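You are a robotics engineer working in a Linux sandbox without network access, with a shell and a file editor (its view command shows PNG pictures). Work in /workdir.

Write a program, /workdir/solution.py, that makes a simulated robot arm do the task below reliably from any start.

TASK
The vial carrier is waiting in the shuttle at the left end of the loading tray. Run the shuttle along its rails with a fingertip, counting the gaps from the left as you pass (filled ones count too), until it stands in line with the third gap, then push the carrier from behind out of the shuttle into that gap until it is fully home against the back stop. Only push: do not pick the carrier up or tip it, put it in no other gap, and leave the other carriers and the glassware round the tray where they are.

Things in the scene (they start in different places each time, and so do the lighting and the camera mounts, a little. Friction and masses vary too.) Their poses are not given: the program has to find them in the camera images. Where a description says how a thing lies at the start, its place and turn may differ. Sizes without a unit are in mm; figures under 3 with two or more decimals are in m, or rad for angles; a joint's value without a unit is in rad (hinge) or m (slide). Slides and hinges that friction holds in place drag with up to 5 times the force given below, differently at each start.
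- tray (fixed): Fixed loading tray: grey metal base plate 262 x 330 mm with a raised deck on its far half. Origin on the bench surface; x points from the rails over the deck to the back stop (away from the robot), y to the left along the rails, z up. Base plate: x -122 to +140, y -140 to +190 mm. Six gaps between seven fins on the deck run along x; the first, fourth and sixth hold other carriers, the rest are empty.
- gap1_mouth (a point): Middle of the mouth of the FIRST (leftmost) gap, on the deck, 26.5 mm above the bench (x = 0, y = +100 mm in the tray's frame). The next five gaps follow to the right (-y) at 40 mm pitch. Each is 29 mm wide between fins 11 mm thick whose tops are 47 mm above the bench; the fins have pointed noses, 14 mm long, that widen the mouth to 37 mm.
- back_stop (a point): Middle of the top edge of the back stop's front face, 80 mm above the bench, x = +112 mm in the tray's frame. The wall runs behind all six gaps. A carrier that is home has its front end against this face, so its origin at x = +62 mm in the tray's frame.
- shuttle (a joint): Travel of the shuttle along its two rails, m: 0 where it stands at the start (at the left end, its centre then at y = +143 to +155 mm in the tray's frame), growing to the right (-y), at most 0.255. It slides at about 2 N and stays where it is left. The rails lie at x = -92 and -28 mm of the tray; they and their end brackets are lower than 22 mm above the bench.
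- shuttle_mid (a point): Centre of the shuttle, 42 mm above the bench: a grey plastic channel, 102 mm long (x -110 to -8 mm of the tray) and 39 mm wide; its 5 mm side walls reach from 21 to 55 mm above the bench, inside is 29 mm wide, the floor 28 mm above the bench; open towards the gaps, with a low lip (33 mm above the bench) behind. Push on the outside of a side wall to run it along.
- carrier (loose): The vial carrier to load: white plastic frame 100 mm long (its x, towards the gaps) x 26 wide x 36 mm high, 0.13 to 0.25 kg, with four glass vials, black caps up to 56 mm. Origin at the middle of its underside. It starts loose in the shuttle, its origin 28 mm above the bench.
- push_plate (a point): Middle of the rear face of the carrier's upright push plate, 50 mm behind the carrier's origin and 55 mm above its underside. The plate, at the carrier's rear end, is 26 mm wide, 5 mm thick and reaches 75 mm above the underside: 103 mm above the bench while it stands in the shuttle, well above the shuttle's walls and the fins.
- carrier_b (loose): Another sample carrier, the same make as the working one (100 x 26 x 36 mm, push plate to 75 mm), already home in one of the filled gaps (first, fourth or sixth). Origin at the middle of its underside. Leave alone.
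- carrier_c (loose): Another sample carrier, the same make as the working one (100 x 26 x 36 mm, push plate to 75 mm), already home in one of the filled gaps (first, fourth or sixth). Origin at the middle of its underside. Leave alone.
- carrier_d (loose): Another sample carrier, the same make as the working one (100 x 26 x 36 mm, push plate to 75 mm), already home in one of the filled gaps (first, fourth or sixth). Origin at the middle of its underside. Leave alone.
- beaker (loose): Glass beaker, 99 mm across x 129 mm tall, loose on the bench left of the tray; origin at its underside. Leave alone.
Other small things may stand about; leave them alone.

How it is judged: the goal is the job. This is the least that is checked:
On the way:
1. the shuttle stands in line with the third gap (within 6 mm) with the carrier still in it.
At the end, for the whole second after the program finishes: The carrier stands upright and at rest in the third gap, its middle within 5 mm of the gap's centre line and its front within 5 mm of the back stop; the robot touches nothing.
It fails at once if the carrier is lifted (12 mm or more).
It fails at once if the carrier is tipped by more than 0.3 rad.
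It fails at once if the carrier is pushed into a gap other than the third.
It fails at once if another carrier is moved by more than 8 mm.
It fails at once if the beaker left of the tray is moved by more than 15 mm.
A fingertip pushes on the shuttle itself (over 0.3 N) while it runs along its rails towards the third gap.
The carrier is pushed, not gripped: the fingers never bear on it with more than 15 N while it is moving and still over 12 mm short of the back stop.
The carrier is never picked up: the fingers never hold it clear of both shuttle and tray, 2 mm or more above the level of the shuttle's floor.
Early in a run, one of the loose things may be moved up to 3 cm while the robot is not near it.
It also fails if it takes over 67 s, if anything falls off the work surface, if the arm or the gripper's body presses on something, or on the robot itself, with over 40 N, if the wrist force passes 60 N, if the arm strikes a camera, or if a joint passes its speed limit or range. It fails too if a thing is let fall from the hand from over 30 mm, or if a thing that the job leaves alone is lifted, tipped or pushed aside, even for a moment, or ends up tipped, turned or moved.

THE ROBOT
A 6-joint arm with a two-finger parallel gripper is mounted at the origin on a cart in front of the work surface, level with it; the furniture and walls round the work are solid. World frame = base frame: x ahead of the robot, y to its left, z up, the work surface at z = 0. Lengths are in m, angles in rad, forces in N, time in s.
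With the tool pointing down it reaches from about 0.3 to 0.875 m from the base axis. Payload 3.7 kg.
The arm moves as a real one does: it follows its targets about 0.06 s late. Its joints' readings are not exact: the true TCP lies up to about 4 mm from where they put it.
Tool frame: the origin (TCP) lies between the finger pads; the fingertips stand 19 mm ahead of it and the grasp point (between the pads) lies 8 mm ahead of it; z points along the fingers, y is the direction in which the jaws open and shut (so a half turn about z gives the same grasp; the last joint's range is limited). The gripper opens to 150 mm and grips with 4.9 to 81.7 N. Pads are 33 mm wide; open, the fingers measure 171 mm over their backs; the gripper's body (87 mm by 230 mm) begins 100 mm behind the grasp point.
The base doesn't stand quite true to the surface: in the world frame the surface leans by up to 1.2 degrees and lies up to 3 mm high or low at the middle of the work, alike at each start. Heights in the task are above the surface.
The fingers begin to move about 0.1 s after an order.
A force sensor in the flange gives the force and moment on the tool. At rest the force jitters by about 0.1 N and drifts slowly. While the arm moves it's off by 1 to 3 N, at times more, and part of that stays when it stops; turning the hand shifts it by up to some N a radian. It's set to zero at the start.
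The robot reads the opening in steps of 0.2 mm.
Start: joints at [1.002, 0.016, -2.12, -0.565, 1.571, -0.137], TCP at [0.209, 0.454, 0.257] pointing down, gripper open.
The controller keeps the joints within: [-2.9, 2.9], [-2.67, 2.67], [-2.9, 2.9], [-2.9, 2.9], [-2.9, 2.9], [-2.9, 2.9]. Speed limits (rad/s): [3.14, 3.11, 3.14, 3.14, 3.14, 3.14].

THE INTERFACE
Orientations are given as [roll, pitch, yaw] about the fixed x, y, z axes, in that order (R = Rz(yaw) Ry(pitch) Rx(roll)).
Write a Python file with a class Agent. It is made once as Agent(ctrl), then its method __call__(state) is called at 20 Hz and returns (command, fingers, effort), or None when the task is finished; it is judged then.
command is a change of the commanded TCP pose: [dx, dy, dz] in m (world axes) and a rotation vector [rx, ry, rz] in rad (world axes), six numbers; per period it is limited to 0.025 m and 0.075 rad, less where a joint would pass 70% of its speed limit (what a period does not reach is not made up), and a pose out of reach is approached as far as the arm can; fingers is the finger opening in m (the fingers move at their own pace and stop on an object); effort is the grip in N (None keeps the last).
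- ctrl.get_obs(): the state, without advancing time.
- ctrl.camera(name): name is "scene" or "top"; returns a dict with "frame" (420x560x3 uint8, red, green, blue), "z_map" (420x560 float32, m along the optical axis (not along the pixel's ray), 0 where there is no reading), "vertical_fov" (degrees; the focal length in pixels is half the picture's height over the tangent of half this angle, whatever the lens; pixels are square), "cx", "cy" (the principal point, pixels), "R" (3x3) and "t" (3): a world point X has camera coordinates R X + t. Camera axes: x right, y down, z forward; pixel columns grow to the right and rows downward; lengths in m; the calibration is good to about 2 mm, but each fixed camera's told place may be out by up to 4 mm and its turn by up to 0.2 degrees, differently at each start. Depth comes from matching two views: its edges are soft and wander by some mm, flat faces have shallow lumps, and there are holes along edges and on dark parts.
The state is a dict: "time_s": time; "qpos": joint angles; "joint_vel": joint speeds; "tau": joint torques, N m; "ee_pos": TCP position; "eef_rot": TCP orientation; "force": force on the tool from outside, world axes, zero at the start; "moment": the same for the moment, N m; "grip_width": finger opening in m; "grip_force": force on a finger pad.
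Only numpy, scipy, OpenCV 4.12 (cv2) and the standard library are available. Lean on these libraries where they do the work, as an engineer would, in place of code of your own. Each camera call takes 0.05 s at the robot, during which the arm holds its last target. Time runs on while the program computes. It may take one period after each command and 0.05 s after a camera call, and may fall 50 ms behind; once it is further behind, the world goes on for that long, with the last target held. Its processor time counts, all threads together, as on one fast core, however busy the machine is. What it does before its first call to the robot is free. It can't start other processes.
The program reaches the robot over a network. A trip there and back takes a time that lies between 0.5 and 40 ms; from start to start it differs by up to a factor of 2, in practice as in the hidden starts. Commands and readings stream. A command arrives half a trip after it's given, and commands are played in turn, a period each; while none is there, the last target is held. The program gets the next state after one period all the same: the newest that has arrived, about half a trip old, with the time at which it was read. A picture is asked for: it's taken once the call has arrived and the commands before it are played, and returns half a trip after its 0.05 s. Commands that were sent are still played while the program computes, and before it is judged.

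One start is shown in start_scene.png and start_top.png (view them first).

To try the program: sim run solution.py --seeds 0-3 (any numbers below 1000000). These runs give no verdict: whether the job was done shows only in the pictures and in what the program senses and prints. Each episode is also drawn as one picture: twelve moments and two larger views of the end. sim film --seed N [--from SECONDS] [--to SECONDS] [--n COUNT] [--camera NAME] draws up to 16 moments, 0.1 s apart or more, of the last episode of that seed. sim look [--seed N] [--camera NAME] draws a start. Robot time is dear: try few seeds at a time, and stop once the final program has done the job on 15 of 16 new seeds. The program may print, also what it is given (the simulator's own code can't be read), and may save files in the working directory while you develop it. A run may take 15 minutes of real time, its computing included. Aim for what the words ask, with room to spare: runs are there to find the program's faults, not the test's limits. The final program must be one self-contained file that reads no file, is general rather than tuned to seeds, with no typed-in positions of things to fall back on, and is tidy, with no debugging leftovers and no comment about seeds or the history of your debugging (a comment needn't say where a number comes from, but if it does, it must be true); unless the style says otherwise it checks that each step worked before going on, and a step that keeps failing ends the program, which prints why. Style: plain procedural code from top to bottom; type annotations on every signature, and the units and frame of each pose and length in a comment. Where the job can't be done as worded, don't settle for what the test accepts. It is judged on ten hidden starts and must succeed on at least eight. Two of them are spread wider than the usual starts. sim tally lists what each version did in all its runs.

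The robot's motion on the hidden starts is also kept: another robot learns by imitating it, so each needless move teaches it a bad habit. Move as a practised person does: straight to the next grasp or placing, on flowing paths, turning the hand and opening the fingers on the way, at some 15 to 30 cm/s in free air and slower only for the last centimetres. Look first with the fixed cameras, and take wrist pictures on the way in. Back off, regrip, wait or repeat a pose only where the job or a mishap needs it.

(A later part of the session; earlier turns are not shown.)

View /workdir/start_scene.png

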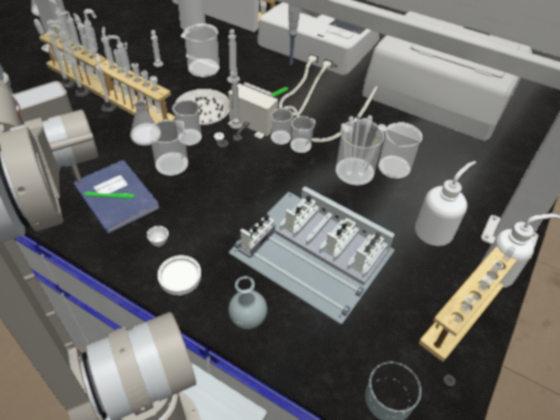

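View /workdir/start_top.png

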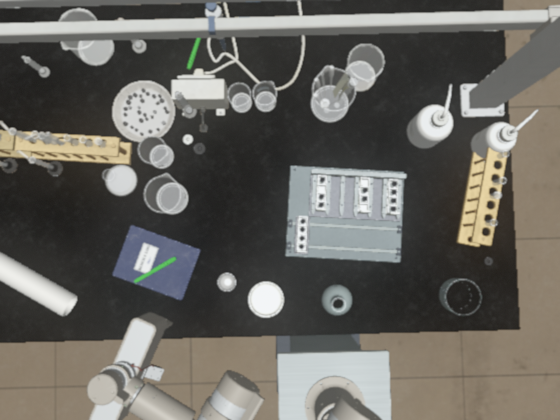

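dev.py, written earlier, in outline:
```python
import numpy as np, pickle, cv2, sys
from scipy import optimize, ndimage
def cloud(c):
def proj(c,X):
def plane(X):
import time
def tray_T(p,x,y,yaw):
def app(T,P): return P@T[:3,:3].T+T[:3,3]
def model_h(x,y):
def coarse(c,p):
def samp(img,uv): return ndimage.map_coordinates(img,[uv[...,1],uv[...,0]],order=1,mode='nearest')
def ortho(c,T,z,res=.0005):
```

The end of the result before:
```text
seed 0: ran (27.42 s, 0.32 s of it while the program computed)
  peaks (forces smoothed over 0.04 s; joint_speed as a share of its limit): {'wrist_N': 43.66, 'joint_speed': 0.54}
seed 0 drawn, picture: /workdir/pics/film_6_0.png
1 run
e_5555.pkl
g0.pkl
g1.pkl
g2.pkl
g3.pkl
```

```bash
cd /workdir; cat > v4.py <<'E'
from dev import *
log,pics,Ts,T=pickle.load(open('data/e_5555.pkl','rb'))
Ti=np.linalg.inv(T)
for i,(tag,s,p) in enumerate(log):
    if tag in('up','tilt') or (tag in('app','down','home','back','behind') and i%4 and np.linalg.norm(s['force'])<4):continue
    print(f"{s['time_s']:.2f} {tag:6}",(app(Ti,p)*1e3).round(1),(app(Ti,s['ee_pos'])*1e3).round(1),(s['force']@T[:3,:3]).round(2),(s['moment']@T[:3,:3]).round(2),round(s['grip_width'],4))
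ims=[]
for k,(cs,s,p) in pics.items():
    r=[]
    for cam,c in cs.items():
        u,v=proj(c,s['ee_pos'] if 'tilt' in k else app(T,np.array([-.03,.06,.06]))).astype(int)
        im=cv2.getRectSubPix(c['frame'],(160,160),(float(u),float(v)))[...,::-1]
        im=cv2.resize(im,(400,400),interpolation=cv2.INTER_CUBIC);cv2.putText(im,k,(5,20),0,.7,(0,255,255),2);r.append(im)
    ims.append(np.hstack(r))
ims=ims[1:]
while len(ims)%3: ims.append(ims[0]*0)
cv2.imwrite('v.png',np.vstack([np.hstack(ims[i:i+3]) for i in range(0,len(ims),3)]))
E
python3 v4.py
```

View /workdir/v.png

```text
0.00 app    [-444.5  467.8  248.2] [-445.   468.1  248.3] [0. 0. 0.] [ 0. -0.  0.] 0.1499
0.50 app    [-434.1  460.7  245.5] [-441.3  466.   247.4] [-0.71  0.49  0.22] [ 0.04  0.05 -0.  ] 0.1391
0.70 app    [-411.9  445.6  239.8] [-424.3  454.4  243.4] [-1.09  0.24  0.06] [ 0.02  0.01 -0.  ] 0.1046
0.90 app    [-380.2  424.   231.7] [-396.8  435.7  236.5] [ 0.33 -0.29 -0.24] [ 0.02 -0.01 -0.02] 0.0692
1.10 app    [-341.4  397.5  221.7] [-361.3  411.3  227.5] [ 2.11  0.22 -0.56] [ 0.02 -0.06 -0.02] 0.0339
1.30 app    [-297.9  367.9  210.5] [-319.8  383.1  218. ] [ 1.8  -0.91 -0.14] [ 0.   -0.11 -0.01] 0.0026
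1.45 app    [-263.5  344.4  201.6] [-286.2  360.1  209.4] [ 4.35 -2.3  -0.07] [-0.06 -0.15 -0.03] 0.0004
1.50 app    [-252.   336.6  198.7] [-274.7  352.3  206.4] [ 4.64  0.32 -0.02] [-0.04 -0.16 -0.03] 0.0004
1.55 app    [-240.4  328.7  195.7] [-263.2  344.4  203.4] [ 4.55 -0.46  0.29] [-0.05 -0.18 -0.03] 0.0004
1.60 app    [-228.9  320.8  192.7] [-251.6  336.5  200.5] [ 5.04 -0.22  0.24] [-0.06 -0.19 -0.03] 0.0004
1.65 app    [-217.4  313.   189.8] [-240.   328.5  197.5] [ 5.74 -0.55  1.04] [-0.07 -0.22 -0.04] 0.0004
1.70 app    [-206.1  305.3  186.8] [-228.6  320.6  194.4] [ 5.92 -1.96  0.27] [-0.09 -0.21 -0.07] 0.0004
1.75 app    [-194.9  297.6  184. ] [-217.5  312.5  191.1] [ 5.77 -1.32 -0.68] [-0.11 -0.22 -0.02] 0.0004
1.80 app    [-183.8  290.1  181.1] [-206.4  304.5  187.8] [ 5.38 -2.38 -0.46] [-0.13 -0.25 -0.06] 0.0004
1.85 app    [-173.   282.7  178.3] [-195.3  296.8  184.9] [ 7.59 -2.95 -0.6 ] [-0.12 -0.25 -0.05] 0.0004
1.90 app    [-162.5  275.6  175.6] [-184.3  289.3  182. ] [ 7.57 -3.42  0.11] [-0.15 -0.25 -0.07] 0.0004
1.95 app    [-152.3  268.6  173. ] [-173.4  281.9  179.3] [ 8.68 -2.98 -0.62] [-0.14 -0.27 -0.06] 0.0004
2.00 app    [-142.4  261.8  170.5] [-162.9  274.7  176.6] [ 7.26 -3.94  0.27] [-0.16 -0.26 -0.05] 0.0004
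2.05 app    [-132.8  255.3  168. ] [-152.7  267.8  173.9] [ 9.   -3.66  0.27] [-0.18 -0.28 -0.08] 0.0004
2.10 app    [-123.7  249.1  165.6] [-142.8  261.   171.3] [ 7.29 -4.36  0.91] [-0.19 -0.29 -0.07] 0.0004
2.15 app    [-115.   243.2  163.4] [-133.2  254.5  168.9] [ 6.87 -3.84 -0.54] [-0.17 -0.28 -0.07] 0.0004
2.20 app    [-106.8  237.6  161.3] [-124.1  248.2  166.5] [ 6.53 -5.32  0.19] [-0.2  -0.29 -0.08] 0.0004
2.25 app    [-99.1 232.4 159.3] [-115.4  242.3  164.2] [ 8.44 -5.07  1.02] [-0.22 -0.31 -0.08] 0.0004
2.30 app    [-92.  227.5 157.5] [-107.2  236.7  162.1] [ 7.83 -4.18  0.75] [-0.21 -0.3  -0.07] 0.0004
2.35 app    [-85.5 223.1 155.8] [-99.5 231.4 160.1] [ 8.55 -5.76 -0.49] [-0.26 -0.33 -0.09] 0.0004
2.40 app    [-79.6 219.  154.3] [-92.3 226.7 158.3] [ 8.44 -5.8  -0.75] [-0.23 -0.31 -0.09] 0.0004
2.45 app    [-74.3 215.5 152.9] [-85.6 222.4 156.6] [ 8.16 -5.19 -0.31] [-0.26 -0.33 -0.09] 0.0004
2.50 app    [-69.8 212.4 151.8] [-79.5 218.6 155.1] [ 8.22 -6.44 -0.34] [-0.26 -0.33 -0.09] 0.0004
2.55 app    [-66.  209.8 150.8] [-74.2 215.2 153.7] [ 8.68 -6.44 -0.05] [-0.26 -0.34 -0.1 ] 0.0004
2.60 app    [-63.  207.7 150. ] [-69.6 212.3 152.5] [ 8.55 -7.13 -0.18] [-0.29 -0.34 -0.09] 0.0004
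2.65 app    [-60.8 206.2 149.5] [-65.8 209.9 151.5] [ 9.27 -6.6  -0.03] [-0.28 -0.35 -0.09] 0.0004
2.70 app    [-59.5 205.3 149.1] [-62.8 207.9 150.6] [ 8.59 -6.3  -0.75] [-0.3  -0.33 -0.1 ] 0.0004
2.75 app    [-59. 205. 149.] [-60.6 206.5 150.1] [ 8.77 -6.44 -0.51] [-0.3  -0.35 -0.09] 0.0004
2.80 wait   [-59. 205. 149.] [-59.3 205.7 149.7] [ 9.28 -6.84 -0.38] [-0.29 -0.34 -0.1 ] 0.0004
2.85 wait   [-59. 205. 149.] [-58.8 205.4 149.6] [ 8.61 -7.21  0.09] [-0.3  -0.33 -0.09] 0.0004
2.90 wait   [-59. 205. 149.] [-58.8 205.4 149.6] [ 8.78 -6.9   0.13] [-0.27 -0.3  -0.09] 0.0004
2.95 wait   [-59. 205. 149.] [-58.8 205.4 149.6] [ 8.41 -6.68  0.04] [-0.25 -0.31 -0.09] 0.0004
3.00 down   [-59.  205.  148.5] [-58.8 205.4 149.6] [ 8.63 -7.1   0.12] [-0.26 -0.3  -0.09] 0.0004
3.16 down   [-59.  205.  147.2] [-58.8 205.4 149.7] [ 8.29 -6.81 -0.49] [-0.28 -0.3  -0.1 ] 0.0004
3.21 down   [-59. 205. 145.] [-58.3 205.6 149.9] [ 8.39 -7.04  0.26] [-0.27 -0.3  -0.09] 0.0004
3.26 down   [-59. 205. 142.] [-57.8 205.7 149.4] [ 8.89 -6.46  1.16] [-0.26 -0.33 -0.1 ] 0.0004
3.31 down   [-59.  205.  138.5] [-57.6 205.8 147.6] [ 9.18 -7.15  0.65] [-0.27 -0.32 -0.1 ] 0.0004
3.36 down   [-59.  205.  134.3] [-57.7 205.6 144.5] [ 8.66 -7.67  0.63] [-0.27 -0.31 -0.1 ] 0.0004
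3.41 down   [-59.  205.  129.7] [-58.  205.5 140.4] [ 7.98 -7.31  0.96] [-0.26 -0.3  -0.09] 0.0004
3.46 down   [-59.  205.  124.6] [-58.3 205.4 135.7] [ 8.56 -6.41  1.23] [-0.27 -0.3  -0.09] 0.0004
3.51 down   [-59.  205.  119.3] [-58.6 205.4 130.6] [ 9.23 -6.31 -0.14] [-0.27 -0.31 -0.09] 0.0004
3.56 down   [-59.  205.  113.6] [-58.7 205.4 125.4] [ 9.39 -7.81  0.19] [-0.27 -0.32 -0.11] 0.0004
3.61 down   [-59.  205.  107.9] [-58.7 205.4 119.9] [ 8.58 -6.77 -0.95] [-0.28 -0.31 -0.1 ] 0.0004
3.66 down   [-59. 205. 102.] [-58.8 205.4 114.2] [ 8.52 -7.31 -0.01] [-0.27 -0.33 -0.11] 0.0004
3.71 down   [-59.  205.   96.1] [-58.9 205.3 108.3] [ 8.96 -7.57  0.46] [-0.27 -0.32 -0.11] 0.0004
3.76 down   [-59.  205.   90.4] [-58.9 205.3 102.4] [ 9.22 -6.92  0.95] [-0.26 -0.33 -0.1 ] 0.0004
3.81 down   [-59.  205.   84.7] [-59.  205.3  96.4] [ 9.22 -7.22 -0.13] [-0.28 -0.34 -0.1 ] 0.0004
3.86 down   [-59.  205.   79.4] [-59.  205.3  90.5] [ 8.95 -6.98  0.48] [-0.27 -0.31 -0.11] 0.0004
3.91 down   [-59.  205.   74.3] [-59.1 205.3  84.8] [ 9.41 -6.46 -0.21] [-0.25 -0.31 -0.1 ] 0.0004
3.96 down   [-59.  205.   69.7] [-59.2 205.2  79.3] [ 8.51 -6.5   0.2 ] [-0.26 -0.31 -0.1 ] 0.0004
4.01 down   [-59.  205.   65.5] [-59.2 205.2  74.2] [ 8.71 -6.05  0.16] [-0.26 -0.33 -0.09] 0.0004
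4.06 down   [-59. 205.  62.] [-59.3 205.2  69.4] [ 8.92 -6.81  0.98] [-0.24 -0.31 -0.1 ] 0.0004
4.11 down   [-59. 205.  59.] [-59.3 205.2  65.2] [ 9.3  -6.94  0.46] [-0.27 -0.34 -0.09] 0.0004
4.16 down   [-59.  205.   56.8] [-59.3 205.2  61.6] [ 9.18 -7.9  -0.05] [-0.25 -0.32 -0.09] 0.0004
4.21 down   [-59.  205.   55.5] [-59.3 205.2  58.8] [ 9.33 -6.82  0.19] [-0.26 -0.34 -0.1 ] 0.0004
4.26 down   [-59. 205.  55.] [-59.3 205.3  56.7] [ 9.63 -7.37  0.3 ] [-0.28 -0.33 -0.1 ] 0.0004
4.31 wait   [-59. 205.  55.] [-59.2 205.3  55.4] [ 9.12 -6.89 -0.71] [-0.28 -0.32 -0.1 ] 0.0004
4.36 wait   [-59. 205.  55.] [-59.2 205.3  55. ] [ 8.72 -6.86 -0.55] [-0.28 -0.3  -0.1 ] 0.0004
4.41 wait   [-59. 205.  55.] [-59.1 205.4  55.1] [ 8.69 -6.83 -0.01] [-0.29 -0.3  -0.09] 0.0004
4.46 wait   [-59. 205.  55.] [-59.1 205.4  55.1] [ 8.66 -6.99 -0.03] [-0.28 -0.31 -0.1 ] 0.0004
4.51 touch  [-59.  203.8  55. ] [-59.1 205.4  55.1] [ 8.77 -7.14 -0.17] [-0.27 -0.31 -0.11] 0.0004
4.67 touch  [-59.  202.5  55. ] [-58.9 205.5  55.5] [ 8.68 -7.15 -0.31] [-0.25 -0.31 -0.09] 0.0004
4.72 touch  [-59.  201.2  55. ] [-58.9 205.1  55.7] [ 8.64 -6.61  0.26] [-0.23 -0.31 -0.09] 0.0004
4.77 touch  [-59. 200.  55.] [-59.  204.   55.8] [ 8.45 -7.23 -0.06] [-0.27 -0.31 -0.11] 0.0004
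4.82 touch  [-59.  198.7  55. ] [-59.1 202.6  55.7] [ 8.79 -6.65 -0.26] [-0.26 -0.31 -0.11] 0.0004
4.87 touch  [-59.  197.5  55. ] [-59.1 201.1  55.7] [ 8.85 -6.93  0.14] [-0.28 -0.31 -0.09] 0.0004
4.92 touch  [-59.  196.2  55. ] [-59.1 199.7  55.7] [ 9.13 -6.19  0.17] [-0.26 -0.32 -0.11] 0.0004
4.97 touch  [-59. 195.  55.] [-59.  198.3  55.7] [ 8.82 -6.4   0.12] [-0.26 -0.32 -0.09] 0.0004
5.02 touch  [-59.  193.8  55. ] [-58.9 196.9  55.7] [ 8.81 -6.71 -0.16] [-0.26 -0.31 -0.1 ] 0.0004
5.07 touch  [-59.  192.5  55. ] [-58.9 195.6  55.7] [ 9.05 -6.83 -0.4 ] [-0.26 -0.32 -0.1 ] 0.0004
5.12 touch  [-59.  191.2  55. ] [-58.9 194.3  55.7] [ 8.32 -6.61 -0.06] [-0.28 -0.31 -0.1 ] 0.0004
5.17 touch  [-59. 190.  55.] [-58.8 193.   55.7] [ 8.43 -7.64 -0.15] [-0.27 -0.3  -0.1 ] 0.0004
5.22 touch  [-59.  188.7  55. ] [-58.8 191.7  55.7] [ 9.08 -6.98  0.54] [-0.27 -0.32 -0.1 ] 0.0004
5.27 touch  [-59.  187.5  55. ] [-58.8 190.5  55.7] [ 9.29 -7.    0.24] [-0.26 -0.33 -0.09] 0.0004
5.32 touch  [-59.  186.2  55. ] [-58.8 189.2  55.7] [ 9.01 -6.46 -0.62] [-0.25 -0.31 -0.09] 0.0004
5.37 touch  [-59. 185.  55.] [-58.8 187.9  55.7] [ 8.87 -6.25  0.22] [-0.24 -0.31 -0.1 ] 0.0004
5.42 touch  [-59.  183.8  55. ] [-58.8 186.7  55.7] [ 8.64 -6.2  -0.45] [-0.25 -0.32 -0.1 ] 0.0004
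5.47 touch  [-59.  182.5  55. ] [-58.8 185.4  55.7] [ 8.57 -6.48  0.17] [-0.25 -0.32 -0.09] 0.0004
5.52 touch  [-59.  181.2  55. ] [-58.8 184.2  55.7] [ 8.58 -7.04  0.39] [-0.26 -0.33 -0.1 ] 0.0004
5.57 touch  [-59. 180.  55.] [-58.8 182.9  55.7] [ 8.66 -6.85  0.23] [-0.24 -0.31 -0.1 ] 0.0004
5.62 touch  [-59.  178.8  55. ] [-58.9 182.2  55.8] [10.2  -1.9  -2.48] [ 0.82 -0.78 -0.11] 0.0004
5.67 touch  [-59.  177.5  55. ] [-58.9 181.4  55.8] [11.04 -1.88 -2.57] [ 0.82 -0.78 -0.12] 0.0004
5.72 touch  [-59.  176.2  55. ] [-58.9 180.2  55.8] [10.78 -2.05 -2.41] [ 0.86 -0.71 -0.13] 0.0004
5.77 touch  [-59. 175.  55.] [-58.9 178.9  55.7] [10.63 -1.85 -2.36] [ 0.86 -0.69 -0.13] 0.0004
5.82 touch  [-59.  173.8  55. ] [-58.9 177.5  55.8] [10.43 -1.63 -2.16] [ 0.85 -0.67 -0.13] 0.0004
5.87 touch  [-59.  172.5  55. ] [-58.9 176.1  55.8] [10.61 -1.88 -1.95] [ 0.86 -0.69 -0.13] 0.0004
5.92 touch  [-59.  171.2  55. ] [-58.9 174.7  55.7] [10.69 -2.08 -1.78] [ 0.82 -0.67 -0.12] 0.0004
5.97 touch  [-59. 170.  55.] [-58.9 173.3  55.8] [10.55 -2.08 -1.18] [ 0.82 -0.62 -0.14] 0.0004
6.02 touch  [-59.  168.8  55. ] [-58.9 172.   55.7] [ 9.72 -1.36 -1.65] [ 0.84 -0.59 -0.14] 0.0004
6.07 touch  [-59.  167.5  55. ] [-58.9 170.7  55.7] [ 9.76 -1.28 -1.32] [ 0.86 -0.56 -0.13] 0.0004
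6.12 touch  [-59.  166.2  55. ] [-58.9 169.4  55.7] [ 9.47 -1.48 -1.8 ] [ 0.83 -0.51 -0.13] 0.0004
6.17 touch  [-59. 165.  55.] [-58.9 168.1  55.7] [ 9.25 -1.77 -1.03] [ 0.83 -0.52 -0.13] 0.0004
6.22 wait   [-59. 165.  55.] [-58.9 166.8  55.7] [ 9.68 -2.55 -1.02] [ 0.81 -0.48 -0.15] 0.0004
6.27 wait   [-59. 165.  55.] [-58.9 165.6  55.7] [ 9.19 -2.93 -1.02] [ 0.74 -0.46 -0.14] 0.0004
6.32 wait   [-59. 165.  55.] [-58.9 165.2  55.7] [ 9.22 -2.34 -0.81] [ 0.76 -0.41 -0.14] 0.0004
6.37 wait   [-59. 165.  55.] [-58.8 165.2  55.7] [ 9.03 -2.   -0.82] [ 0.76 -0.38 -0.15] 0.0004
6.42 push   [-59.  164.6  55. ] [-58.9 165.2  55.7] [ 9.12 -1.8  -1.01] [ 0.76 -0.37 -0.14] 0.0004
6.58 push   [-59.  163.4  55. ] [-58.9 165.2  55.7] [ 8.95 -1.91 -0.94] [ 0.76 -0.35 -0.13] 0.0004
6.62 push   [-59.  161.5  55. ] [-58.9 165.1  55.7] [ 7.85 -1.22 -0.44] [ 0.89 -0.18 -0.16] 0.0004
6.67 push   [-59.  158.9  55. ] [-58.9 164.3  55.7] [ 7.78 -0.88  0.43] [ 0.91 -0.07 -0.16] 0.0004
6.72 push   [-59.  155.8  55. ] [-58.9 162.6  55.7] [ 8.8  -0.96  0.06] [ 0.91 -0.18 -0.15] 0.0004
6.78 push   [-59.  152.2  55. ] [-58.9 160.1  55.7] [ 8.08 -1.46 -0.4 ] [ 0.93 -0.21 -0.15] 0.0004
6.83 push   [-59. 148.  55.] [-58.9 157.   55.7] [ 8.9  -1.16 -0.08] [ 0.93 -0.19 -0.14] 0.0004
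6.88 push   [-59.  143.6  55. ] [-58.9 153.4  55.7] [ 8.45 -1.1   0.64] [ 0.95 -0.18 -0.17] 0.0004
6.92 push   [-59.  138.7  55. ] [-58.9 149.2  55.7] [ 7.46 -0.83  0.67] [ 0.94 -0.18 -0.17] 0.0004
6.97 push   [-59.  133.7  55. ] [-58.9 144.7  55.7] [ 8.07 -1.02  0.64] [ 0.95 -0.13 -0.15] 0.0004
7.03 push   [-59.  128.4  55. ] [-58.9 139.9  55.7] [ 8.32 -1.73  0.14] [ 0.93 -0.14 -0.17] 0.0004
7.08 push   [-59. 123.  55.] [-58.9 134.8  55.7] [ 7.92 -1.04  1.16] [ 0.96 -0.11 -0.17] 0.0004
7.12 push   [-59.  117.5  55. ] [-59.  129.5  55.7] [ 7.3  -0.94  1.72] [ 0.97 -0.08 -0.16] 0.0004
7.17 push   [-59. 112.  55.] [-59.  124.   55.7] [ 7.22 -0.69  1.14] [ 0.93 -0.06 -0.16] 0.0004
7.22 push   [-59.  106.6  55. ] [-59.  118.5  55.7] [ 7.73 -1.07  0.97] [ 0.92 -0.02 -0.18] 0.0004
7.28 push   [-59.  101.3  55. ] [-59.  113.   55.7] [ 7.62 -1.6   0.7 ] [ 0.91  0.   -0.18] 0.0004
7.33 push   [-59.   96.3  55. ] [-59.  107.6  55.7] [ 7.92 -1.1   1.42] [ 0.89  0.05 -0.19] 0.0004
7.38 push   [-59.   91.4  55. ] [-59.  102.3  55.7] [ 7.82 -1.14  1.7 ] [ 0.89  0.06 -0.17] 0.0004
7.42 push   [-59.  87.  55.] [-59.   97.2  55.7] [ 6.39 -1.2   1.71] [ 0.88  0.11 -0.18] 0.0004
7.47 push   [-59.   82.8  55. ] [-59.   92.3  55.7] [ 6.95 -1.13  2.  ] [ 0.86  0.11 -0.17] 0.0004
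7.53 push   [-59.   79.2  55. ] [-59.   87.8  55.7] [ 7.09 -1.11  2.22] [ 0.86  0.16 -0.16] 0.0004
7.58 push   [-59.   76.1  55. ] [-59.1  83.6  55.7] [ 7.01 -1.29  1.76] [ 0.84  0.19 -0.16] 0.0004
7.62 push   [-59.   73.5  55. ] [-59.1  79.9  55.7] [ 6.37 -1.66  1.7 ] [ 0.81  0.21 -0.17] 0.0004
7.67 push   [-59.   71.6  55. ] [-59.1  76.7  55.7] [ 5.92 -1.89  2.63] [ 0.78  0.25 -0.17] 0.0004
7.72 push   [-59.   70.4  55. ] [-59.1  74.1  55.7] [ 5.76 -1.82  2.46] [ 0.76  0.32 -0.18] 0.0004
7.78 push   [-59.  70.  55.] [-59.1  72.2  55.7] [ 5.91 -1.74  3.34] [ 0.75  0.39 -0.18] 0.0004
7.83 wait   [-59.  70.  55.] [-59.1  70.9  55.7] [ 5.94 -2.16  3.33] [ 0.7   0.42 -0.18] 0.0004
7.88 wait   [-59.  70.  55.] [-59.1  70.4  55.7] [ 6.02 -1.91  3.47] [ 0.7   0.41 -0.18] 0.0004
7.92 wait   [-59.  70.  55.] [-59.1  70.4  55.7] [ 5.99 -1.99  3.72] [ 0.71  0.41 -0.18] 0.0004
7.97 wait   [-59.  70.  55.] [-59.1  70.4  55.7] [ 5.86 -2.14  3.47] [ 0.71  0.42 -0.19] 0.0004
8.03 push2  [-59.   69.8  55. ] [-59.1  70.4  55.7] [ 6.1  -2.25  3.65] [ 0.71  0.41 -0.2 ] 0.0004
8.18 push2  [-59.   69.1  55. ] [-59.1  70.4  55.7] [ 6.07 -1.86  3.63] [ 0.7   0.41 -0.18] 0.0004
8.22 push2  [-59.   68.2  55. ] [-59.1  70.3  55.7] [ 5.85 -1.62  4.1 ] [ 0.79  0.45 -0.18] 0.0004
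8.28 push2  [-59.   66.9  55. ] [-59.1  69.9  55.7] [ 5.78 -1.43  4.08] [ 0.79  0.48 -0.19] 0.0004
8.32 push2  [-59.   65.4  55. ] [-59.1  69.1  55.7] [ 5.87 -2.46  4.18] [ 0.8   0.46 -0.18] 0.0004
8.38 push2  [-59.   63.7  55. ] [-59.1  67.8  55.7] [ 5.89 -2.12  3.11] [ 0.8   0.41 -0.18] 0.0004
8.43 push2  [-59.   61.9  55. ] [-59.1  66.3  55.7] [ 5.73 -1.86  3.72] [ 0.81  0.43 -0.19] 0.0004
8.47 push2  [-59.  60.  55.] [-59.1  64.6  55.7] [ 5.64 -1.92  3.94] [ 0.81  0.42 -0.2 ] 0.0004
8.53 push2  [-59.   58.1  55. ] [-59.1  62.8  55.7] [ 5.42 -1.34  3.38] [ 0.79  0.44 -0.2 ] 0.0004
8.57 push2  [-59.   56.3  55. ] [-59.1  60.9  55.7] [ 5.72 -1.91  3.26] [ 0.79  0.46 -0.19] 0.0004
8.62 push2  [-59.   54.6  55. ] [-59.1  59.   55.7] [ 5.71 -2.67  3.31] [ 0.76  0.48 -0.18] 0.0004
8.68 push2  [-59.   53.1  55. ] [-59.1  57.2  55.7] [ 5.59 -2.17  3.53] [ 0.79  0.5  -0.19] 0.0004
8.72 push2  [-59.   51.8  55. ] [-59.1  55.5  55.7] [ 6.   -1.7   4.32] [ 0.75  0.51 -0.19] 0.0004
8.78 push2  [-59.   50.9  55. ] [-59.1  53.9  55.7] [ 6.8  -1.8   3.53] [ 0.76  0.45 -0.19] 0.0004
8.82 push2  [-59.   50.2  55. ] [-59.1  52.6  55.7] [ 5.68 -1.76  2.93] [ 0.76  0.42 -0.18] 0.0004
8.88 push2  [-59.  50.  55.] [-59.1  51.6  55.6] [ 5.49 -2.15  3.33] [ 0.73  0.47 -0.19] 0.0004
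8.93 wait   [-59.  50.  55.] [-59.1  50.9  55.7] [ 5.39 -2.24  4.3 ] [ 0.71  0.47 -0.18] 0.0004
8.97 wait   [-59.  50.  55.] [-59.1  50.6  55.7] [ 5.64 -2.68  4.01] [ 0.7  0.5 -0.2] 0.0004
9.03 wait   [-59.  50.  55.] [-59.1  50.6  55.7] [ 5.85 -2.26  3.56] [ 0.71  0.4  -0.18] 0.0004
9.07 wait   [-59.  50.  55.] [-59.1  50.6  55.7] [ 5.83 -2.24  3.52] [ 0.7   0.4  -0.18] 0.0004
9.12 off    [-59.   50.5  55. ] [-59.1  50.6  55.6] [ 5.69 -2.06  3.69] [ 0.72  0.41 -0.18] 0.0004
< truncated lines 153-209 >
...2.] [-140.8   20.5   83.6] [ 8.32 -6.47  0.58] [-0.26 -0.32 -0.1 ] 0.0004
12.53 home   [-137.9   20.    82. ] [-139.4   20.4   83.6] [ 8.57 -6.28 -0.02] [-0.27 -0.32 -0.11] 0.0004
12.57 home   [-136.7   20.    82. ] [-138.3   20.4   83.5] [ 8.64 -6.26  0.26] [-0.27 -0.31 -0.09] 0.0004
12.62 home   [-135.6   20.    82. ] [-137.3   20.5   83.3] [ 8.43 -6.65  0.05] [-0.26 -0.29 -0.09] 0.0004
12.68 home   [-134.4   20.    82. ] [-136.3   20.5   83.1] [ 8.35 -6.92 -0.15] [-0.27 -0.31 -0.09] 0.0004
12.72 home   [-133.3   20.    82. ] [-135.2   20.5   83. ] [ 8.36 -6.64  0.28] [-0.27 -0.29 -0.1 ] 0.0004
12.78 home   [-132.1   20.    82. ] [-134.1   20.5   82.9] [ 8.39 -6.38 -0.2 ] [-0.25 -0.31 -0.1 ] 0.0004
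12.82 home   [-131.   20.   82.] [-133.    20.5   82.8] [ 8.69 -6.61  0.04] [-0.28 -0.32 -0.08] 0.0004
12.88 home   [-129.8   20.    82. ] [-131.8   20.5   82.8] [ 8.21 -6.74  0.25] [-0.28 -0.3  -0.09] 0.0004
12.93 home   [-128.7   20.    82. ] [-130.7   20.5   82.8] [ 8.59 -7.24 -0.01] [-0.29 -0.3  -0.1 ] 0.0004
12.97 home   [-127.5   20.    82. ] [-129.6   20.5   82.8] [ 8.92 -7.13  0.33] [-0.27 -0.32 -0.1 ] 0.0004
13.03 home   [-126.4   20.    82. ] [-128.4   20.5   82.7] [ 8.76 -7.51  0.08] [-0.27 -0.32 -0.09] 0.0004
13.07 home   [-125.2   20.    82. ] [-127.3   20.5   82.7] [ 9.02 -6.59  0.03] [-0.25 -0.31 -0.1 ] 0.0004
13.12 home   [-124.1   20.    82. ] [-126.1   20.5   82.7] [ 8.3  -6.88  0.55] [-0.27 -0.31 -0.09] 0.0004
13.18 home   [-122.9   20.    82. ] [-125.    20.5   82.7] [ 7.25 -7.1   0.63] [-0.32 -0.1  -0.08] 0.0004
13.22 home   [-121.8   20.    82. ] [-123.9   20.5   82.7] [ 7.32 -7.4   1.09] [-0.32 -0.12 -0.09] 0.0004
13.28 home   [-120.6   20.    82. ] [-122.8   20.5   82.7] [ 7.26 -7.13  0.19] [-0.31 -0.13 -0.1 ] 0.0004
13.32 home   [-119.5   20.    82. ] [-121.6   20.5   82.7] [ 7.37 -7.5   0.84] [-0.3  -0.11 -0.1 ] 0.0004
13.38 home   [-118.3   20.    82. ] [-120.4   20.5   82.7] [ 7.33 -6.62  0.77] [-0.28 -0.11 -0.08] 0.0004
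13.43 home   [-117.2   20.    82. ] [-119.3   20.5   82.7] [ 7.08 -6.38  1.29] [-0.26 -0.1  -0.1 ] 0.0004
13.47 home   [-116.   20.   82.] [-118.1   20.5   82.7] [ 6.67 -6.81  1.19] [-0.26 -0.11 -0.1 ] 0.0004
13.53 home   [-114.8   20.    82. ] [-116.9   20.5   82.7] [ 6.98 -6.51  1.26] [-0.28 -0.1  -0.1 ] 0.0004
13.57 home   [-113.7   20.    82. ] [-115.8   20.5   82.7] [ 7.5  -7.05  0.8 ] [-0.28 -0.12 -0.1 ] 0.0004
13.62 home   [-112.5   20.    82. ] [-114.6   20.5   82.7] [ 7.3  -7.24  0.69] [-0.27 -0.13 -0.1 ] 0.0004
13.68 home   [-111.4   20.    82. ] [-113.5   20.5   82.7] [ 7.56 -6.84  1.11] [-0.29 -0.15 -0.1 ] 0.0004
13.72 home   [-110.2   20.    82. ] [-112.3   20.5   82.7] [ 7.07 -6.98  0.89] [-0.28 -0.14 -0.1 ] 0.0004
13.78 home   [-109.1   20.    82. ] [-111.2   20.5   82.7] [ 7.55 -6.91  1.36] [-0.27 -0.12 -0.1 ] 0.0004
13.82 home   [-107.9   20.    82. ] [-110.    20.5   82.7] [ 7.19 -6.95  1.06] [-0.25 -0.12 -0.1 ] 0.0004
13.88 home   [-106.8   20.    82. ] [-108.8   20.5   82.7] [ 6.92 -6.48  1.39] [-0.24 -0.11 -0.09] 0.0004
13.93 home   [-105.6   20.    82. ] [-107.7   20.5   82.7] [ 7.19 -7.24  1.45] [-0.26 -0.12 -0.1 ] 0.0004
13.97 home   [-104.5   20.    82. ] [-106.6   20.5   82.7] [ 6.29 -6.85  2.24] [-0.26 -0.08 -0.09] 0.0004
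14.03 home   [-103.3   20.    82. ] [-105.4   20.5   82.7] [ 6.9  -6.92  1.25] [-0.29 -0.1  -0.1 ] 0.0004
14.07 home   [-102.2   20.    82. ] [-104.3   20.5   82.7] [ 7.28 -6.51  1.57] [-0.28 -0.09 -0.11] 0.0004
14.12 home   [-101.   20.   82.] [-103.1   20.4   82.7] [ 7.15 -6.58  1.26] [-0.28 -0.08 -0.1 ] 0.0004
14.18 home   [-99.9  20.   82. ] [-102.    20.5   82.7] [ 7.2  -6.5   1.16] [-0.28 -0.12 -0.1 ] 0.0004
14.22 home   [-98.7  20.   82. ] [-100.8   20.5   82.7] [ 7.24 -6.48  1.16] [-0.29 -0.1  -0.12] 0.0004
14.28 home   [-97.6  20.   82. ] [-99.6  20.5  82.7] [ 7.34 -7.13  1.18] [-0.3 -0.1 -0.1] 0.0004
14.32 home   [-96.4  20.   82. ] [-98.5  20.5  82.7] [ 7.38 -6.75  0.99] [-0.29 -0.1  -0.12] 0.0004
14.38 home   [-95.3  20.   82. ] [-97.4  20.5  82.7] [ 7.46 -7.25  1.46] [-0.29 -0.12 -0.11] 0.0004
14.43 home   [-94.1  20.   82. ] [-96.2  20.5  82.7] [ 7.3  -7.17  1.02] [-0.31 -0.1  -0.1 ] 0.0004
14.47 home   [-93.  20.  82.] [-95.   20.5  82.7] [ 7.6  -7.09  1.24] [-0.31 -0.12 -0.1 ] 0.0004
14.53 home   [-91.8  20.   82. ] [-93.9  20.5  82.7] [ 7.31 -6.89  1.61] [-0.28 -0.11 -0.1 ] 0.0004
14.57 home   [-90.6  20.   82. ] [-92.7  20.5  82.7] [ 7.34 -7.23  1.35] [-0.31 -0.1  -0.1 ] 0.0004
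14.62 home   [-89.5  20.   82. ] [-91.6  20.5  82.7] [ 7.4  -7.42  0.86] [-0.31 -0.12 -0.1 ] 0.0004
14.68 home   [-88.3  20.   82. ] [-90.4  20.5  82.7] [ 7.51 -6.71  0.79] [-0.28 -0.11 -0.09] 0.0004
14.72 home   [-87.2  20.   82. ] [-89.3  20.5  82.7] [ 7.18 -7.25  1.16] [-0.32 -0.1  -0.12] 0.0004
14.78 home   [-86.  20.  82.] [-88.1  20.5  82.7] [ 7.65 -6.87  1.45] [-0.31 -0.1  -0.12] 0.0004
14.82 home   [-84.9  20.   82. ] [-87.   20.5  82.7] [ 7.14 -6.82  1.27] [-0.3  -0.1  -0.11] 0.0004
14.88 home   [-83.7  20.   82. ] [-85.8  20.5  82.7] [ 7.61 -7.35  0.93] [-0.31 -0.1  -0.11] 0.0004
14.93 home   [-82.6  20.   82. ] [-84.7  20.5  82.7] [ 7.75 -7.32  0.69] [-0.3  -0.12 -0.1 ] 0.0004
14.97 home   [-81.4  20.   82. ] [-83.5  20.5  82.7] [ 7.02 -6.77  1.07] [-0.3  -0.08 -0.11] 0.0004
15.03 home   [-80.3  20.   82. ] [-82.4  20.5  82.7] [ 7.18 -7.12  0.93] [-0.29 -0.11 -0.1 ] 0.0004
15.07 home   [-79.1  20.   82. ] [-81.2  20.5  82.7] [ 7.21 -7.01  1.46] [-0.29 -0.13 -0.1 ] 0.0004
15.12 home   [-78.  20.  82.] [-80.1  20.5  82.7] [ 6.85 -6.92  1.2 ] [-0.3  -0.12 -0.1 ] 0.0004
15.18 home   [-76.8  20.   82. ] [-78.9  20.5  82.7] [ 7.12 -6.88  1.44] [-0.3  -0.11 -0.09] 0.0004
15.22 home   [-75.7  20.   82. ] [-77.8  20.5  82.7] [ 7.58 -6.71  1.32] [-0.28 -0.15 -0.1 ] 0.0004
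15.28 home   [-74.5  20.   82. ] [-76.6  20.5  82.7] [ 7.66 -7.06  0.95] [-0.28 -0.11 -0.1 ] 0.0004
15.32 home   [-73.4  20.   82. ] [-75.5  20.5  82.7] [ 7.14 -6.95  0.85] [-0.29 -0.11 -0.1 ] 0.0004
15.38 home   [-72.2  20.   82. ] [-74.3  20.5  82.7] [ 7.68 -7.33  1.05] [-0.32 -0.09 -0.11] 0.0004
15.43 home   [-71.1  20.   82. ] [-73.1  20.5  82.7] [ 8.13 -6.95  0.85] [-0.3  -0.17 -0.1 ] 0.0004
15.47 home   [-69.9  20.   82. ] [-72.   20.5  82.7] [ 7.24 -7.12  0.82] [-0.29 -0.08 -0.08] 0.0004
15.53 home   [-68.8  20.   82. ] [-70.8  20.5  82.7] [ 7.11 -7.28  0.8 ] [-0.29 -0.09 -0.11] 0.0004
15.57 home   [-67.6  20.   82. ] [-69.7  20.5  82.7] [ 7.55 -7.6   1.45] [-0.3  -0.1  -0.11] 0.0004
15.62 home   [-66.4  20.   82. ] [-68.5  20.5  82.7] [ 8.45 -6.75  0.21] [-0.33 -0.16 -0.1 ] 0.0004
15.68 home   [-65.3  20.   82. ] [-67.4  20.5  82.6] [ 8.64 -6.75  0.24] [-0.28 -0.14 -0.1 ] 0.0004
15.72 home   [-64.1  20.   82. ] [-66.3  20.5  82.6] [ 8.52 -6.57  0.35] [-0.28 -0.18 -0.12] 0.0004
15.78 home   [-63.  20.  82.] [-65.2  20.5  82.6] [ 7.99 -6.46 -0.48] [-0.28 -0.18 -0.09] 0.0004
15.82 home   [-61.8  20.   82. ] [-64.   20.5  82.6] [ 7.84 -6.77 -0.59] [-0.28 -0.18 -0.09] 0.0004
15.88 home   [-60.7  20.   82. ] [-62.9  20.5  82.6] [ 7.83 -6.75 -0.28] [-0.28 -0.16 -0.1 ] 0.0004
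15.93 home   [-59.5  20.   82. ] [-61.7  20.5  82.6] [ 7.92 -6.32 -1.05] [-0.26 -0.18 -0.09] 0.0004
15.97 home   [-58.4  20.   82. ] [-60.5  20.5  82.6] [ 7.7  -6.18 -0.54] [-0.25 -0.19 -0.1 ] 0.0004
16.02 home   [-57.2  20.   82. ] [-59.4  20.5  82.6] [ 8.24 -7.21 -0.17] [-0.28 -0.2  -0.1 ] 0.0004
16.07 home   [-56.1  20.   82. ] [-58.2  20.5  82.6] [ 8.09 -6.83 -0.1 ] [-0.29 -0.19 -0.08] 0.0004
16.12 home   [-54.9  20.   82. ] [-57.   20.5  82.7] [ 8.09 -6.73 -0.69] [-0.28 -0.17 -0.08] 0.0004
16.18 home   [-53.8  20.   82. ] [-55.9  20.5  82.7] [ 7.82 -6.9  -0.33] [-0.29 -0.17 -0.1 ] 0.0004
16.23 home   [-52.6  20.   82. ] [-54.7  20.5  82.7] [ 8.2  -6.91 -0.48] [-0.29 -0.19 -0.1 ] 0.0004
16.27 home   [-51.5  20.   82. ] [-53.6  20.5  82.7] [ 8.07 -7.06 -0.18] [-0.27 -0.2  -0.1 ] 0.0004
16.32 home   [-50.3  20.   82. ] [-52.4  20.5  82.7] [ 7.73 -7.05 -0.05] [-0.3  -0.17 -0.08] 0.0004
16.38 home   [-49.2  20.   82. ] [-51.2  20.5  82.7] [ 7.4  -7.53 -0.44] [-0.26 -0.17 -0.11] 0.0004
16.43 home   [-48.  20.  82.] [-50.1  20.5  82.7] [ 7.54 -7.25 -0.4 ] [-0.27 -0.19 -0.1 ] 0.0004
16.48 home   [-46.9  20.   82. ] [-49.   20.5  82.7] [ 8.08 -6.55 -0.47] [-0.28 -0.2  -0.1 ] 0.0004
16.52 home   [-45.7  20.   82. ] [-47.8  20.5  82.7] [ 7.98 -6.53 -0.26] [-0.28 -0.2  -0.1 ] 0.0004
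16.57 home   [-44.6  20.   82. ] [-46.6  20.5  82.7] [ 7.91 -6.89 -0.53] [-0.28 -0.2  -0.1 ] 0.0004
16.62 home   [-43.4  20.   82. ] [-45.5  20.5  82.7] [ 7.81 -6.7  -0.66] [-0.28 -0.17 -0.1 ] 0.0004
16.68 home   [-42.2  20.   82. ] [-44.3  20.5  82.7] [ 7.67 -6.58 -0.18] [-0.29 -0.16 -0.11] 0.0004
16.73 home   [-41.1  20.   82. ] [-43.2  20.5  82.7] [ 7.73 -6.33 -0.8 ] [-0.28 -0.2  -0.1 ] 0.0004
16.77 home   [-39.9  20.   82. ] [-42.   20.5  82.7] [ 7.7  -6.84 -0.44] [-0.3  -0.19 -0.1 ] 0.0004
16.82 home   [-38.8  20.   82. ] [-40.9  20.5  82.7] [ 8.25 -6.68 -0.21] [-0.29 -0.2  -0.11] 0.0004
16.88 home   [-37.6  20.   82. ] [-39.7  20.5  82.7] [ 8.34 -6.91 -0.15] [-0.29 -0.2  -0.11] 0.0004
16.93 home   [-36.5  20.   82. ] [-38.6  20.5  82.7] [ 8.57 -7.22 -0.57] [-0.29 -0.2  -0.1 ] 0.0004
16.98 home   [-35.3  20.   82. ] [-37.4  20.5  82.7] [ 7.73 -7.34 -0.43] [-0.32 -0.19 -0.1 ] 0.0004
17.02 home   [-34.2  20.   82. ] [-36.3  20.5  82.7] [ 7.78 -7.17  0.23] [-0.3  -0.19 -0.1 ] 0.0004
17.07 home   [-33.  20.  82.] [-35.1  20.5  82.7] [ 8.12 -6.8   0.16] [-0.28 -0.18 -0.1 ] 0.0004
17.12 home   [-31.9  20.   82. ] [-34.   20.5  82.7] [ 7.81 -6.91  0.48] [-0.31 -0.19 -0.1 ] 0.0004
17.18 home   [-30.7  20.   82. ] [-32.8  20.5  82.7] [ 7.8  -6.88 -0.22] [-0.33 -0.19 -0.1 ] 0.0004
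17.23 home   [-29.6  20.   82. ] [-31.7  20.5  82.7] [ 8.05 -7.36 -0.52] [-0.31 -0.17 -0.11] 0.0004
17.27 home   [-28.4  20.   82. ] [-30.5  20.5  82.7] [ 8.25 -7.18 -0.45] [-0.33 -0.2  -0.08] 0.0004
17.32 home   [-27.3  20.   82. ] [-29.4  20.5  82.7] [ 7.64 -7.19 -0.75] [-0.34 -0.18 -0.11] 0.0004
17.38 home   [-26.1  20.   82. ] [-28.2  20.5  82.7] [ 8.06 -7.58 -0.74] [-0.35 -0.2  -0.12] 0.0004
17.43 home   [-25.  20.  82.] [-27.   20.5  82.7] [ 7.7  -7.47 -0.75] [-0.35 -0.18 -0.12] 0.0004
17.48 home   [-23.8  20.   82. ] [-25.9  20.5  82.7] [ 7.95 -7.17 -0.86] [-0.37 -0.17 -0.1 ] 0.0004
17.52 home   [-22.7  20.   82. ] [-24.7  20.5  82.7] [ 7.61 -7.16 -1.02] [-0.37 -0.17 -0.1 ] 0.0004
17.57 home   [-21.5  20.   82. ] [-23.6  20.5  82.7] [ 7.46 -6.97 -1.16] [-0.3  -0.19 -0.09] 0.0004
17.62 home   [-20.4  20.   82. ] [-22.4  20.5  82.7] [ 8.18 -6.67 -0.76] [-0.28 -0.29 -0.09] 0.0004
17.68 home   [-19.2  20.   82. ] [-21.2  20.5  82.7] [ 7.36 -6.9  -0.71] [-0.3 -0.2 -0.1] 0.0004
17.73 home   [-18.  20.  82.] [-20.1  20.5  82.7] [ 6.93 -6.96 -0.22] [-0.33 -0.14 -0.12] 0.0004
17.77 home   [-16.9  20.   82. ] [-18.9  20.5  82.8] [ 7.36 -6.89  0.16] [-0.38 -0.15 -0.11] 0.0004
17.82 home   [-15.7  20.   82. ] [-17.7  20.5  82.8] [ 7.81 -7.17  0.5 ] [-0.36 -0.15 -0.11] 0.0004
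17.88 home   [-14.6  20.   82. ] [-16.6  20.5  82.8] [ 7.65 -6.97 -0.03] [-0.39 -0.14 -0.1 ] 0.0004
17.93 home   [-13.4  20.   82. ] [-15.4  20.4  82.8] [ 7.69 -6.92  0.43] [-0.38 -0.16 -0.13] 0.0004
17.98 home   [-12.3  20.   82. ] [-14.3  20.5  82.8] [ 7.39 -7.1   0.96] [-0.4  -0.16 -0.11] 0.0004
18.02 home   [-11.1  20.   82. ] [-13.2  20.4  82.8] [ 7.89 -7.37  0.72] [-0.39 -0.17 -0.11] 0.0004
18.07 home   [-10.  20.  82.] [-12.   20.4  82.7] [ 7.89 -6.8   0.74] [-0.37 -0.15 -0.12] 0.0004
18.12 home   [-8.8 20.  82. ] [-10.9  20.5  82.7] [ 7.69 -7.17  0.41] [-0.38 -0.17 -0.11] 0.0004
18.18 home   [-7.7 20.  82. ] [-9.7 20.5 82.7] [ 7.8  -7.46 -0.07] [-0.42 -0.15 -0.11] 0.0004
18.23 home   [-6.5 20.  82. ] [-8.6 20.5 82.7] [ 7.35 -8.3   0.29] [-0.43 -0.13 -0.13] 0.0004
18.27 home   [-5.4 20.  82. ] [-7.4 20.5 82.7] [ 7.51 -7.7   0.38] [-0.43 -0.14 -0.11] 0.0004
18.32 home   [-4.2 20.  82. ] [-6.3 20.5 82.7] [ 7.93 -7.87  0.89] [-0.44 -0.13 -0.11] 0.0004
18.38 home   [-3.1 20.  82. ] [-5.1 20.5 82.7] [ 7.68 -7.41  1.03] [-0.42 -0.15 -0.1 ] 0.0004
18.43 wait   [-3.1 20.  82. ] [-4.1 20.4 82.7] [-6.37 -8.13 11.01] [-0.57  2.9  -0.18] 0.0004
18.48 wait   [-3.1 20.  82. ] [-4.1 20.2 82.5] [-25.17  -8.18  34.37] [-0.55  6.63 -0.21] 0.0004
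18.52 wait   [-3.1 20.  82. ] [-4.1 20.3 82.5] [-23.24  -8.84  32.14] [-0.69  6.2  -0.23] 0.0004
18.57 wait   [-3.1 20.  82. ] [-4.1 20.2 82.5] [-22.67  -8.88  31.18] [-0.7   6.07 -0.23] 0.0004
18.62 out    [-4.  20.  82.1] [-4.1 20.2 82.5] [-22.62  -8.91  30.56] [-0.69  6.07 -0.22] 0.0004
18.78 out    [-6.8 20.  82.4] [-4.1 20.2 82.5] [-16.48  -8.79  25.4 ] [-0.76  4.8  -0.21] 0.0004
18.83 out    [-11.   20.   82.8] [-4.4 20.4 82.5] [ 8.92 -6.35  0.08] [-0.28 -0.36 -0.09] 0.0004
18.88 out    [-16.3  20.   83.4] [-6.  20.8 82.5] [10.62 -6.61  0.3 ] [-0.29 -0.45 -0.1 ] 0.0004
18.93 out    [-22.6  20.   84. ] [-9.8 21.  82.7] [10.43 -6.39 -0.69] [-0.27 -0.42 -0.11] 0.0004
18.98 out    [-29.4  20.   84.8] [-15.6  21.3  83. ] [ 9.81 -7.07 -0.63] [-0.27 -0.37 -0.09] 0.0004
19.03 out    [-36.5  20.   85.5] [-22.3  21.4  83.5] [ 9.12 -6.78  0.  ] [-0.27 -0.37 -0.08] 0.0004
19.08 out    [-43.7  20.   86.2] [-29.4  21.5  84.2] [ 8.65 -6.94 -0.87] [-0.26 -0.36 -0.09] 0.0004
19.13 out    [-50.5  20.   87. ] [-36.6  21.5  85.1] [ 8.89 -7.72 -0.07] [-0.27 -0.34 -0.1 ] 0.0004
19.18 out    [-56.7  20.   87.6] [-43.8  21.5  85.9] [ 8.   -7.32  0.66] [-0.27 -0.31 -0.11] 0.0004
19.23 out    [-62.1  20.   88.2] [-50.8  21.5  86.7] [ 7.75 -6.54  0.45] [-0.27 -0.29 -0.1 ] 0.0004
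19.28 out    [-66.3  20.   88.6] [-57.2  21.5  87.4] [ 7.87 -6.98 -0.54] [-0.25 -0.29 -0.08] 0.0004
19.33 out    [-69.   20.   88.9] [-62.7  21.5  88. ] [ 8.   -7.56 -1.08] [-0.29 -0.26 -0.1 ] 0.0004
19.38 out    [-70.  20.  89.] [-66.9  21.4  88.5] [ 8.3  -6.88 -0.47] [-0.26 -0.27 -0.11] 0.0004
20.63 wait   [-100.   20.  269.] [-98.7  20.7 270.6] [ 9.11 -7.23  0.04] [-0.28 -0.3  -0.1 ] 0.0004
20.68 wait   [-100.   20.  269.] [-99.   20.6 271.4] [ 9.36 -6.93  0.23] [-0.27 -0.32 -0.09] 0.0004
20.73 wait   [-100.   20.  269.] [-99.3  20.6 271.1] [ 8.89 -6.41 -0.11] [-0.27 -0.32 -0.11] 0.0004
20.78 wait   [-100.   20.  269.] [-99.4  20.6 270.7] [ 8.71 -6.89 -0.05] [-0.26 -0.31 -0.1 ] 0.0004
23.44 wait   [ 50.  20. 439.] [ 50.   20.  439.1] [ 1.68 -7.54  9.43] [-0.12  0.77 -0.28] 0.0004
23.49 wait   [ 50.  20. 439.] [ 50.2  20.  439.5] [ 2.12 -7.31  9.63] [-0.14  0.77 -0.3 ] 0.0004
23.54 wait   [ 50.  20. 439.] [ 50.2  20.1 439.6] [ 1.76 -7.69  9.75] [-0.14  0.79 -0.3 ] 0.0004
23.59 wait   [ 50.  20. 439.] [ 50.2  20.1 439.6] [ 2.16 -7.85  9.78] [-0.14  0.77 -0.3 ] 0.0004
25.75 wait   [ 50.  20. 439.] [ 50.   20.5 440.1] [  2.29 -17.93   1.98] [-0.23  1.03 -0.63] 0.0004
25.80 wait   [ 50.  20. 439.] [ 50.1  20.4 440. ] [  2.17 -18.06   1.4 ] [-0.24  1.05 -0.64] 0.0004
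25.85 wait   [ 50.  20. 439.] [ 50.1  20.4 439.9] [  2.44 -18.02   1.54] [-0.22  1.04 -0.65] 0.0004
25.90 wait   [ 50.  20. 439.] [ 50.1  20.5 439.9] [  2.36 -17.68   1.57] [-0.22  1.04 -0.64] 0.0004
```

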